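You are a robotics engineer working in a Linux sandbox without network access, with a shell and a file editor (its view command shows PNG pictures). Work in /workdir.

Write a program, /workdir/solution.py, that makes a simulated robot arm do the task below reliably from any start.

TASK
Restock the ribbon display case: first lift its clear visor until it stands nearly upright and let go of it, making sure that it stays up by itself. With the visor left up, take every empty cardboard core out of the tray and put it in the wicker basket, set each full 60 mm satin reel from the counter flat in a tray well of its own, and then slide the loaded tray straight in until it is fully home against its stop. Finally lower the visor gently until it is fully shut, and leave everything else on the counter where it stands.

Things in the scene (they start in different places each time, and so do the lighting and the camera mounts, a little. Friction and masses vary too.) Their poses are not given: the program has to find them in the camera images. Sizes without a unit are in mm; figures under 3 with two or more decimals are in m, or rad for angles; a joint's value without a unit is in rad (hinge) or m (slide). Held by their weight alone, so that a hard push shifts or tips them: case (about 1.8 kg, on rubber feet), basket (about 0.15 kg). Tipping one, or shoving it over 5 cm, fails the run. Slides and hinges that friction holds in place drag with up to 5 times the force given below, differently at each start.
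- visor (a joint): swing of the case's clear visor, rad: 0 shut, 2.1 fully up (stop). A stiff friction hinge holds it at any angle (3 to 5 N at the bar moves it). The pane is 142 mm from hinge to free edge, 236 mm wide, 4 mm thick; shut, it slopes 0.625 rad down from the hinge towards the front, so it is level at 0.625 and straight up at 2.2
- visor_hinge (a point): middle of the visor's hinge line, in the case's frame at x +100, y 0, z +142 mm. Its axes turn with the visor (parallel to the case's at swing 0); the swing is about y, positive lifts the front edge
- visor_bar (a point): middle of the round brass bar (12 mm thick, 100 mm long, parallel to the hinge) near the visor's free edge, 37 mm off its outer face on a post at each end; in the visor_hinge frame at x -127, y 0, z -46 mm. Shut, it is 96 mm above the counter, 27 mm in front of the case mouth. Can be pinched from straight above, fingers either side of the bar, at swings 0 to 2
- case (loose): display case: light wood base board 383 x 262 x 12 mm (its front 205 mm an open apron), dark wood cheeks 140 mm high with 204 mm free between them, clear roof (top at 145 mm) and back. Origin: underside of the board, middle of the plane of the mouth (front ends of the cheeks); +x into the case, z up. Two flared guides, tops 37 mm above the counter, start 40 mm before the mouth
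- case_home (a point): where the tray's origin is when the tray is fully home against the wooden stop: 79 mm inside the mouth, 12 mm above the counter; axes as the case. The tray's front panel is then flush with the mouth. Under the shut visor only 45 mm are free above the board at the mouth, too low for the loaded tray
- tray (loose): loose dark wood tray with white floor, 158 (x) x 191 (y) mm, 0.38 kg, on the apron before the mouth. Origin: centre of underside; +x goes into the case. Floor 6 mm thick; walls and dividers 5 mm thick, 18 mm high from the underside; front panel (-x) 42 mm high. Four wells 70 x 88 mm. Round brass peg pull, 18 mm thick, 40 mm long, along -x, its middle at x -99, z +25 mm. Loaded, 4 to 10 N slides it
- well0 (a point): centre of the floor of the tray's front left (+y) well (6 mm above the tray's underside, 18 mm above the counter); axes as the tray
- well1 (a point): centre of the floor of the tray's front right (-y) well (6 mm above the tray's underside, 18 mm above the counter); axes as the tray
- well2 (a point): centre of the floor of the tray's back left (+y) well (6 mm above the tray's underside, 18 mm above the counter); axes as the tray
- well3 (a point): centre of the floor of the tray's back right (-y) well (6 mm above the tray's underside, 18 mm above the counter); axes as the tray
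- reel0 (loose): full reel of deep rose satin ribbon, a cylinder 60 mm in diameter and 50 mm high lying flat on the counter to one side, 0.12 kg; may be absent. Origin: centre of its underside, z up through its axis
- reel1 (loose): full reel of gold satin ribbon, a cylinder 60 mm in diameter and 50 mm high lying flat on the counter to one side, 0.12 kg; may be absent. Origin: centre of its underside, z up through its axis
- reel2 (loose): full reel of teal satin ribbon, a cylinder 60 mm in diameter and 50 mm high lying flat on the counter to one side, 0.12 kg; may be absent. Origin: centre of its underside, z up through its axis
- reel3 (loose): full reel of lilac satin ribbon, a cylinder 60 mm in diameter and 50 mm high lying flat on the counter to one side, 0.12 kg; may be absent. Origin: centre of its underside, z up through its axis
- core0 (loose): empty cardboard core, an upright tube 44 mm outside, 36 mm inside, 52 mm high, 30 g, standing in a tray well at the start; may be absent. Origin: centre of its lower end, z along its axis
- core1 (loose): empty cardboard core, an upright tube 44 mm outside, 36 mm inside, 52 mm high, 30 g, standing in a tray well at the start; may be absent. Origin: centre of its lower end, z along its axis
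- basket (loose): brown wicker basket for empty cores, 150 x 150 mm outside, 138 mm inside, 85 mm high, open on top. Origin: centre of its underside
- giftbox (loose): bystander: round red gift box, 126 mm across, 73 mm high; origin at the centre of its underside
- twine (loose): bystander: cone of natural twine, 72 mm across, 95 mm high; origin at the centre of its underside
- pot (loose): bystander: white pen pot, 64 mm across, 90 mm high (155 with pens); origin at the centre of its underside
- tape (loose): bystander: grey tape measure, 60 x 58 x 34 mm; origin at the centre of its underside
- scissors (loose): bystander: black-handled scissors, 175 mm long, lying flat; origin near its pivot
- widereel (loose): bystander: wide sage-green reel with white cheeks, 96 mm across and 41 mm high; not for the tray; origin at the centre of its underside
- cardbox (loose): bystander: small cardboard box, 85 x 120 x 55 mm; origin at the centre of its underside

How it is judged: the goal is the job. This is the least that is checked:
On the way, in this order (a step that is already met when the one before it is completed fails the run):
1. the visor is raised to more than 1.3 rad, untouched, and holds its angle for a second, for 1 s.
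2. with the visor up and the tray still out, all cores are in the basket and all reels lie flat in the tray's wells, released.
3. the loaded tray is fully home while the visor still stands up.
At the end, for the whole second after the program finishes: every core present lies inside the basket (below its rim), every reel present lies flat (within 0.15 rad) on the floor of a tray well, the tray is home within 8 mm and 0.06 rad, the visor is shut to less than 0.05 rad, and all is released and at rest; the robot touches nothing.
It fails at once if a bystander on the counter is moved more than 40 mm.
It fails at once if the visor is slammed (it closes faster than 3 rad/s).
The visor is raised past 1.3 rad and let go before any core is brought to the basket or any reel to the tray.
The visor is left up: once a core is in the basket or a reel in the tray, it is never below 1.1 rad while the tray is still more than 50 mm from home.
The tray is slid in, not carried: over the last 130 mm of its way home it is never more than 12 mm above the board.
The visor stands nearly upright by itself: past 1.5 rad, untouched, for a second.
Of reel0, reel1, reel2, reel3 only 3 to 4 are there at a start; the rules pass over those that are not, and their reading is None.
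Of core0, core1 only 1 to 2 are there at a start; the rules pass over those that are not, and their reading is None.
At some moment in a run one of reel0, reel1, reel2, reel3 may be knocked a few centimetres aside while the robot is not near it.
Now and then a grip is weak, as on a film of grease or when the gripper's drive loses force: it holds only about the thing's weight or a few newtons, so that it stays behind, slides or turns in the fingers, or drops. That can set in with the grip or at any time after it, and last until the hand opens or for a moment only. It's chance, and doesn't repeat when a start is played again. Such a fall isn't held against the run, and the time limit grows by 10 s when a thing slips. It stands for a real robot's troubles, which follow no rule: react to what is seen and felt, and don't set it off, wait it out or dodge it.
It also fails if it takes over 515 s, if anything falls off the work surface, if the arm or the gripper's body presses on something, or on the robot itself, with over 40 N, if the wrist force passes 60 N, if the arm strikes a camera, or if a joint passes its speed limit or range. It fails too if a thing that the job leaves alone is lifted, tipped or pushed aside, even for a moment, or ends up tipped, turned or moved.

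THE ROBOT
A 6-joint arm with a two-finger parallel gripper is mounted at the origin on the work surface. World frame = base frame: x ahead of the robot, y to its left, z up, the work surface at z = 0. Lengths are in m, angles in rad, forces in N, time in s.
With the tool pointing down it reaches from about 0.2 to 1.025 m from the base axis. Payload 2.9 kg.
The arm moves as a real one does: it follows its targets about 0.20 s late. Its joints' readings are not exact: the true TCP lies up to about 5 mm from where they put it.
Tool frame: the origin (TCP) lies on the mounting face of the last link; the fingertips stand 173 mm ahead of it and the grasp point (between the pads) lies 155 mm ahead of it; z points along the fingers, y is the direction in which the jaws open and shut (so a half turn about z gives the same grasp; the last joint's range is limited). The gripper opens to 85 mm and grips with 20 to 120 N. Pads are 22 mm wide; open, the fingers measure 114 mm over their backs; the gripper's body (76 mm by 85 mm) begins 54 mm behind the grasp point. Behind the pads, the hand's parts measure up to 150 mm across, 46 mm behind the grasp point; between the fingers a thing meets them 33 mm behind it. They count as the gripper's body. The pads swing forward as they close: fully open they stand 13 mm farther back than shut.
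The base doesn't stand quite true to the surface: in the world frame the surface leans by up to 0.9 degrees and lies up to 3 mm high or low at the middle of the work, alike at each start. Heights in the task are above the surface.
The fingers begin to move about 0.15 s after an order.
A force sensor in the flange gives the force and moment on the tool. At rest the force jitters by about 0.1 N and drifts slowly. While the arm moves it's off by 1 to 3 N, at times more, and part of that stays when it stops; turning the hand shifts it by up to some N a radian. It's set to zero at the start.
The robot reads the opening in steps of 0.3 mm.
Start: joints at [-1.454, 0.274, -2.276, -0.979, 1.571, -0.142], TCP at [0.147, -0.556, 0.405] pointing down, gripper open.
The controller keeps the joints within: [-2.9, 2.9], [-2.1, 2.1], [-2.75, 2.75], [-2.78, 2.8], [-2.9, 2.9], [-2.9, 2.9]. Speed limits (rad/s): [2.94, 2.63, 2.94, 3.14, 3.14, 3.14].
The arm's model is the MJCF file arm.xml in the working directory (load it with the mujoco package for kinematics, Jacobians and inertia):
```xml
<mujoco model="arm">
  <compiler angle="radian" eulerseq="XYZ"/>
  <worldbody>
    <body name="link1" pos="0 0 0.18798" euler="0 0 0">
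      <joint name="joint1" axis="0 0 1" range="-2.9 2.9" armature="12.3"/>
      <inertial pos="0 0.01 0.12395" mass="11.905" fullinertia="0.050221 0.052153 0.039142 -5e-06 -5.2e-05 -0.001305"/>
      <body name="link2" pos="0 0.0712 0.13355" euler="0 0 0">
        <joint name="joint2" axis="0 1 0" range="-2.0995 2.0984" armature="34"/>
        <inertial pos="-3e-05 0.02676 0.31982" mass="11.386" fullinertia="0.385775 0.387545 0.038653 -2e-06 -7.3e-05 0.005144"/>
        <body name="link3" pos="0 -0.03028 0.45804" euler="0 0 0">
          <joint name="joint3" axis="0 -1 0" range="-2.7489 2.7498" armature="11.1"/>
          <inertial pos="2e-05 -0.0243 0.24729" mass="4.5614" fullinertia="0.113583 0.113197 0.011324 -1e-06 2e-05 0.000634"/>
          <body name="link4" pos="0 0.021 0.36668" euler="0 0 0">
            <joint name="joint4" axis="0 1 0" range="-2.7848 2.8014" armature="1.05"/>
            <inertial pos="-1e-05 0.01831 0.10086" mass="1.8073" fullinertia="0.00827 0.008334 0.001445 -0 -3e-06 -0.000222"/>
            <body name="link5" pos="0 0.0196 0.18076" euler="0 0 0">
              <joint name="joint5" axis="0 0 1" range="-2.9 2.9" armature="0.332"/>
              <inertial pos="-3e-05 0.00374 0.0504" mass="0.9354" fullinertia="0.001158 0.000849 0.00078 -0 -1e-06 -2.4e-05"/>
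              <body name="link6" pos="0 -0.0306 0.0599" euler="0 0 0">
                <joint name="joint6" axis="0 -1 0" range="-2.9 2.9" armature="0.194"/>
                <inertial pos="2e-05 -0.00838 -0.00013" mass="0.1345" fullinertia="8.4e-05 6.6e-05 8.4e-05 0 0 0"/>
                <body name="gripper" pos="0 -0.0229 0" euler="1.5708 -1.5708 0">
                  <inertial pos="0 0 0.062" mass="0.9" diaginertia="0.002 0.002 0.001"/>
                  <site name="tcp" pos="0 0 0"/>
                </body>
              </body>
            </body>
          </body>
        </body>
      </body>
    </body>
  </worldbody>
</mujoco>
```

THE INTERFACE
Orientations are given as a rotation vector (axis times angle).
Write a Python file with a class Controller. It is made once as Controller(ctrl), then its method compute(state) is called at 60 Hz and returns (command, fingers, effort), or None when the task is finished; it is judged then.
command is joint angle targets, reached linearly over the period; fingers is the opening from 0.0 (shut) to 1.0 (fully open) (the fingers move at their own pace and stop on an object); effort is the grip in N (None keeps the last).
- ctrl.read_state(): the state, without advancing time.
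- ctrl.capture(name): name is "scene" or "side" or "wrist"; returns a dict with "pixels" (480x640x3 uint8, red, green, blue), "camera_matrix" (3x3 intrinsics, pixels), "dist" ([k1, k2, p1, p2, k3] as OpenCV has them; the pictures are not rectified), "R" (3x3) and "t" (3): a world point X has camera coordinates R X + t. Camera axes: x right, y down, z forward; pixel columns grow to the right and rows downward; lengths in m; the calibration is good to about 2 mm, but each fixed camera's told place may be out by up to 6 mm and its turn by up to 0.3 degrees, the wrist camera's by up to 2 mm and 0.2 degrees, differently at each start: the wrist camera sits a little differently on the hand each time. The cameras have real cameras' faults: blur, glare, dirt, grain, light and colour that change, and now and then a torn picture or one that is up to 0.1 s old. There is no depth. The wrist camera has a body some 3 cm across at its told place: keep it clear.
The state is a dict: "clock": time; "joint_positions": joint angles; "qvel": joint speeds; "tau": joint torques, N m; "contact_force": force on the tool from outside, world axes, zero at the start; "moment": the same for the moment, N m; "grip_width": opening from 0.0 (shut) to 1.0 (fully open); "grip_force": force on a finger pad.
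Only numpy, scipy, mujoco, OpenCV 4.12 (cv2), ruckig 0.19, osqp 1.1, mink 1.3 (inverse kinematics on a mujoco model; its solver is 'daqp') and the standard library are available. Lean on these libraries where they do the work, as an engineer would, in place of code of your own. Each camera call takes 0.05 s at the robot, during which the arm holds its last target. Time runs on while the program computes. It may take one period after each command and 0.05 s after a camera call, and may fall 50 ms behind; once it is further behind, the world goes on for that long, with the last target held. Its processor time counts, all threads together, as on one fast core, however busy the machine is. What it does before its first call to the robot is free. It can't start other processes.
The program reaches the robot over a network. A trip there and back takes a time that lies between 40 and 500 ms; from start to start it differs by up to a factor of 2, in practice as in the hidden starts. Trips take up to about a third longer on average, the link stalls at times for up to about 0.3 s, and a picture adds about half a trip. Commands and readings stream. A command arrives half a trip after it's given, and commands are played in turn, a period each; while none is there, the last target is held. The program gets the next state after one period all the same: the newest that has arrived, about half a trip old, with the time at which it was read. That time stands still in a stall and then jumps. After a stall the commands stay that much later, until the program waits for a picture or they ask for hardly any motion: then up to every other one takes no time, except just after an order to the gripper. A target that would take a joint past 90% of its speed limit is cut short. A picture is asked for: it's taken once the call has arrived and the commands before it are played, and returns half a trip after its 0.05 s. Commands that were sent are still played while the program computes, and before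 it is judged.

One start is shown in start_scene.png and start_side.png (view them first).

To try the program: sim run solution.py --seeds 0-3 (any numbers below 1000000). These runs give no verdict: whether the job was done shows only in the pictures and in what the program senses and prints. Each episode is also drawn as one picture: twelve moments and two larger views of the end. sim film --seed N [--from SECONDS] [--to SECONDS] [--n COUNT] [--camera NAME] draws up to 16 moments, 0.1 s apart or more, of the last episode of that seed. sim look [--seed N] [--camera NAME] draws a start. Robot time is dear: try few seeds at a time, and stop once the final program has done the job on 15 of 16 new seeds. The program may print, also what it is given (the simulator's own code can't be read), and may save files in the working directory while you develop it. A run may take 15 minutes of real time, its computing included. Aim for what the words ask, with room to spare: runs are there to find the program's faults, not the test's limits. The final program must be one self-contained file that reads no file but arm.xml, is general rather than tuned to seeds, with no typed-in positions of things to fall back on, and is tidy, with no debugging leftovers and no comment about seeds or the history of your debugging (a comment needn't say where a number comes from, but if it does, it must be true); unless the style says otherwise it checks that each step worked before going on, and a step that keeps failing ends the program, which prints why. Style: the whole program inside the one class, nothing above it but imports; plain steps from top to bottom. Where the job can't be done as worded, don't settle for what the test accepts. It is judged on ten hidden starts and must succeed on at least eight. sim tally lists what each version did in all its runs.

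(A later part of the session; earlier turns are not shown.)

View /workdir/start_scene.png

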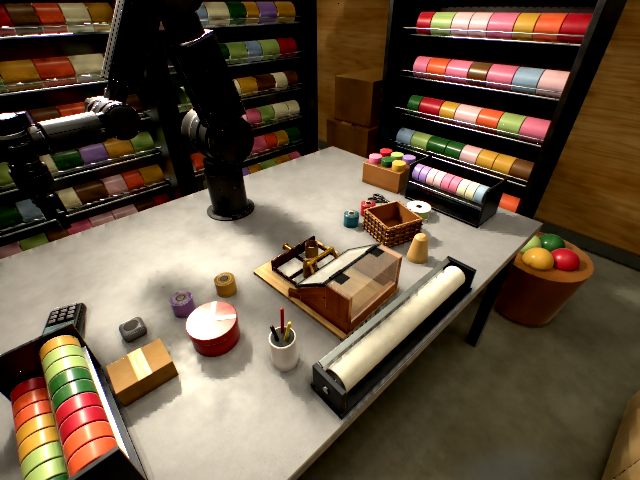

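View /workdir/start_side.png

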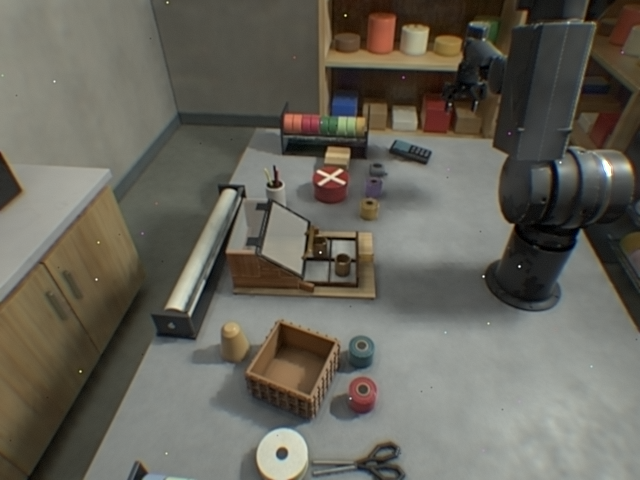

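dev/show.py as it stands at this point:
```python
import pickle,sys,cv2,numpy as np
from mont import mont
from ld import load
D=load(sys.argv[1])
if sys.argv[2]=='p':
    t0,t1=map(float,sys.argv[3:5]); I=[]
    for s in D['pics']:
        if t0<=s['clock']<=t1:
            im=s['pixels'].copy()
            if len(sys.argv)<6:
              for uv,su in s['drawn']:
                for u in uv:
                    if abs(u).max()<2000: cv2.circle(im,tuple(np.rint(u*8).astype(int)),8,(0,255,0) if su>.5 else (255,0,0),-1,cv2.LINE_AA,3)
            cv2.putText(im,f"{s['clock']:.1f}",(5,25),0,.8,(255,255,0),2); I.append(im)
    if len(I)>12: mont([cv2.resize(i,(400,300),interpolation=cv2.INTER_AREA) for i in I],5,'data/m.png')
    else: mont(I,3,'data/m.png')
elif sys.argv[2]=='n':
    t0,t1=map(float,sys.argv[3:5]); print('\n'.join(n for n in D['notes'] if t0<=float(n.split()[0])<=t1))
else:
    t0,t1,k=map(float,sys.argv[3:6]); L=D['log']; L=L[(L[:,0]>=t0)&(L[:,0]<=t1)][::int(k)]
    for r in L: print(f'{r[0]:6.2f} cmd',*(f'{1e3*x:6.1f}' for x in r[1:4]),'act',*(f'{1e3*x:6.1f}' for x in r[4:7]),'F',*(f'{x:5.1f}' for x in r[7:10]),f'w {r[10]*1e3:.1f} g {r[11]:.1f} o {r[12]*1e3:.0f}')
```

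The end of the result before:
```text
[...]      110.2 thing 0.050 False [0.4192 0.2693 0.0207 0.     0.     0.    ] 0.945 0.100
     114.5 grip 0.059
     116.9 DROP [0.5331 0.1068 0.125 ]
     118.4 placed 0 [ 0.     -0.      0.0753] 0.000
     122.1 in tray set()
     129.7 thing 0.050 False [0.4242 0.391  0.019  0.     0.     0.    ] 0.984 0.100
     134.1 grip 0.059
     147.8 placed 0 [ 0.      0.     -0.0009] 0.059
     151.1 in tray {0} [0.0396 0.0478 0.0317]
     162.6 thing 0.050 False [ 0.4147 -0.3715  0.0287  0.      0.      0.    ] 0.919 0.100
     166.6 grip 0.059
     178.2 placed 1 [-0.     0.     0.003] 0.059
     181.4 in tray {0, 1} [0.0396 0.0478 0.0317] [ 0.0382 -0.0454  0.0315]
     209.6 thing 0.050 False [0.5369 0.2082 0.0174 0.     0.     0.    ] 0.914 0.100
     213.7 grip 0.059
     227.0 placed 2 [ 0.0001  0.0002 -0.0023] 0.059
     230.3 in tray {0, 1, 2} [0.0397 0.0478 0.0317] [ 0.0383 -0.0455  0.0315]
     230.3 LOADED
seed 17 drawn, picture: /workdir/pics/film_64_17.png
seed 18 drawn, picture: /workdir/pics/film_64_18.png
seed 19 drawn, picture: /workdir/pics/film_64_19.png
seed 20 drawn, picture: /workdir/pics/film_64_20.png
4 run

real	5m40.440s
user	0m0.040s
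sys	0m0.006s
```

```bash
cd /workdir && python dev/show.py 20979 p 66 115 x; cp data/m.png data/m0.png;  python dev/show.py 20981 p 69 128 x; cp data/m.png data/m1.png; python dev/show.py 20980 p 181 231 x; python dev/show.py 20978 l 212 219 12
```

View /workdir/data/m0.png

View /workdir/data/m1.png

View /workdir/data/m.png

```text
212.01 cmd  503.7  -70.4  125.0 act  492.0  -86.7  122.8 F   0.5  -3.9  -1.5 w 58.6 g 23.2 o 0
212.21 cmd  503.7  -70.4  125.0 act  500.9  -72.0  124.1 F   1.2  -4.1  -0.7 w 58.6 g 23.2 o 0
212.41 cmd  503.7  -70.4  125.0 act  502.6  -71.0  124.7 F   0.9  -5.0  -1.2 w 58.6 g 23.2 o 0
212.61 cmd  503.7  -70.4  123.3 act  503.2  -70.9  124.9 F   1.0  -5.0  -1.2 w 58.6 g 23.2 o 0
212.81 cmd  503.7  -70.4  115.4 act  503.5  -70.6  125.0 F   0.8  -5.0  -1.2 w 58.6 g 23.2 o 0
213.01 cmd  503.7  -70.4  107.4 act  503.6  -70.4  125.0 F   0.7  -4.9  -0.9 w 58.6 g 23.2 o 0
213.21 cmd  503.7  -70.4   99.4 act  503.6  -70.4  125.0 F   0.6  -5.0  -1.0 w 58.6 g 23.2 o 0
213.41 cmd  503.7  -70.4   91.4 act  505.3  -70.9  124.5 F   0.8  -4.6  -0.5 w 58.6 g 23.2 o 0
213.61 cmd  503.7  -70.4   83.4 act  504.1  -70.5  112.8 F   0.8  -4.4  -1.0 w 58.6 g 23.2 o 0
213.81 cmd  503.7  -70.4   77.7 act  503.6  -70.4  103.9 F   0.4  -4.8  -0.7 w 58.6 g 23.2 o 0
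214.01 cmd  503.7  -70.4   77.7 act  503.2  -70.2   96.0 F   1.1  -5.0  -1.3 w 58.6 g 23.2 o 0
214.21 cmd  503.7  -70.4   77.7 act  503.5  -70.3   88.1 F   1.1  -4.9  -0.7 w 58.6 g 23.2 o 0
214.41 cmd  503.7  -70.4   77.7 act  503.5  -70.3   80.2 F   0.5  -5.0  -1.0 w 58.6 g 23.2 o 0
214.61 cmd  503.7  -70.4   77.7 act  503.4  -70.3   77.6 F   0.9  -4.8  -0.4 w 58.6 g 23.2 o 0
214.81 cmd  503.7  -70.4   76.1 act  503.7  -70.4   77.9 F   1.1  -4.7  -0.7 w 58.6 g 23.2 o 0
215.01 cmd  503.7  -70.4   74.5 act  503.8  -70.4   78.0 F   1.2  -4.8  -0.8 w 58.6 g 23.2 o 0
215.21 cmd  503.7  -70.4   72.9 act  503.8  -70.4   78.0 F   1.2  -4.7  -0.9 w 58.6 g 23.2 o 0
215.41 cmd  503.7  -70.4   71.3 act  503.8  -70.4   77.2 F   0.6  -4.4  -0.9 w 58.6 g 23.2 o 0
215.61 cmd  503.7  -70.4   69.7 act  503.6  -70.4   75.3 F   0.8  -4.1  -0.2 w 58.6 g 23.2 o 0
215.81 cmd  503.7  -70.4   68.1 act  503.6  -70.4   73.8 F   0.6  -4.4  -0.5 w 58.6 g 23.2 o 0
216.01 cmd  503.7  -70.4   66.5 act  503.7  -70.4   72.3 F   1.2  -5.1  -0.4 w 58.6 g 23.2 o 0
216.21 cmd  503.7  -70.4   64.9 act  503.7  -70.4   70.7 F   1.1  -4.8  -1.1 w 58.6 g 23.2 o 0
216.40 cmd  503.7  -70.4   63.3 act  503.7  -70.4   69.1 F   0.8  -4.5  -0.8 w 58.6 g 23.2 o 0
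216.61 cmd  503.7  -70.4   61.7 act  503.7  -70.4   67.5 F   1.2  -4.9  -1.2 w 58.6 g 23.2 o 0
216.81 cmd  503.7  -70.4   60.1 act  503.7  -70.4   65.9 F   1.0  -4.9  -0.9 w 58.6 g 23.2 o 0
217.01 cmd  503.7  -70.4   58.5 act  503.7  -70.4   64.3 F   0.8  -4.7  -0.9 w 58.6 g 23.2 o 0
217.21 cmd  503.7  -70.4   56.9 act  503.7  -70.4   62.7 F   0.9  -4.8  -0.1 w 58.6 g 23.2 o 0
217.41 cmd  503.7  -70.4   56.7 act  503.7  -70.4   61.1 F   1.2  -4.8  -1.1 w 58.6 g 23.2 o 0
217.61 cmd  503.7  -70.4   56.7 act  503.7  -70.4   59.5 F   1.1  -4.6  -0.9 w 58.6 g 23.2 o 0
217.81 cmd  503.7  -70.4   56.7 act  503.8  -70.4   58.0 F   1.1  -2.7   5.3 w 58.6 g 23.9 o 0
218.00 cmd  503.8  -70.4   58.0 act  504.3  -70.6   57.8 F  -6.0  -2.5  22.8 w 58.9 g 25.2 o 72
218.21 cmd  503.8  -70.4   58.0 act  504.4  -70.6   57.8 F  -6.0  -2.6  22.3 w 58.9 g 25.1 o 72
218.41 cmd  503.8  -70.4   58.0 act  504.4  -70.6   57.8 F  -6.1  -2.5  22.5 w 58.9 g 25.1 o 72
218.61 cmd  503.8  -70.4   58.0 act  504.4  -70.6   57.8 F  -6.0  -2.4  22.6 w 58.9 g 25.1 o 72
218.81 cmd  503.8  -70.4   58.0 act  504.2  -70.5   57.6 F   0.7  -4.5   0.8 w 72.1 g 0.0 o 72
```

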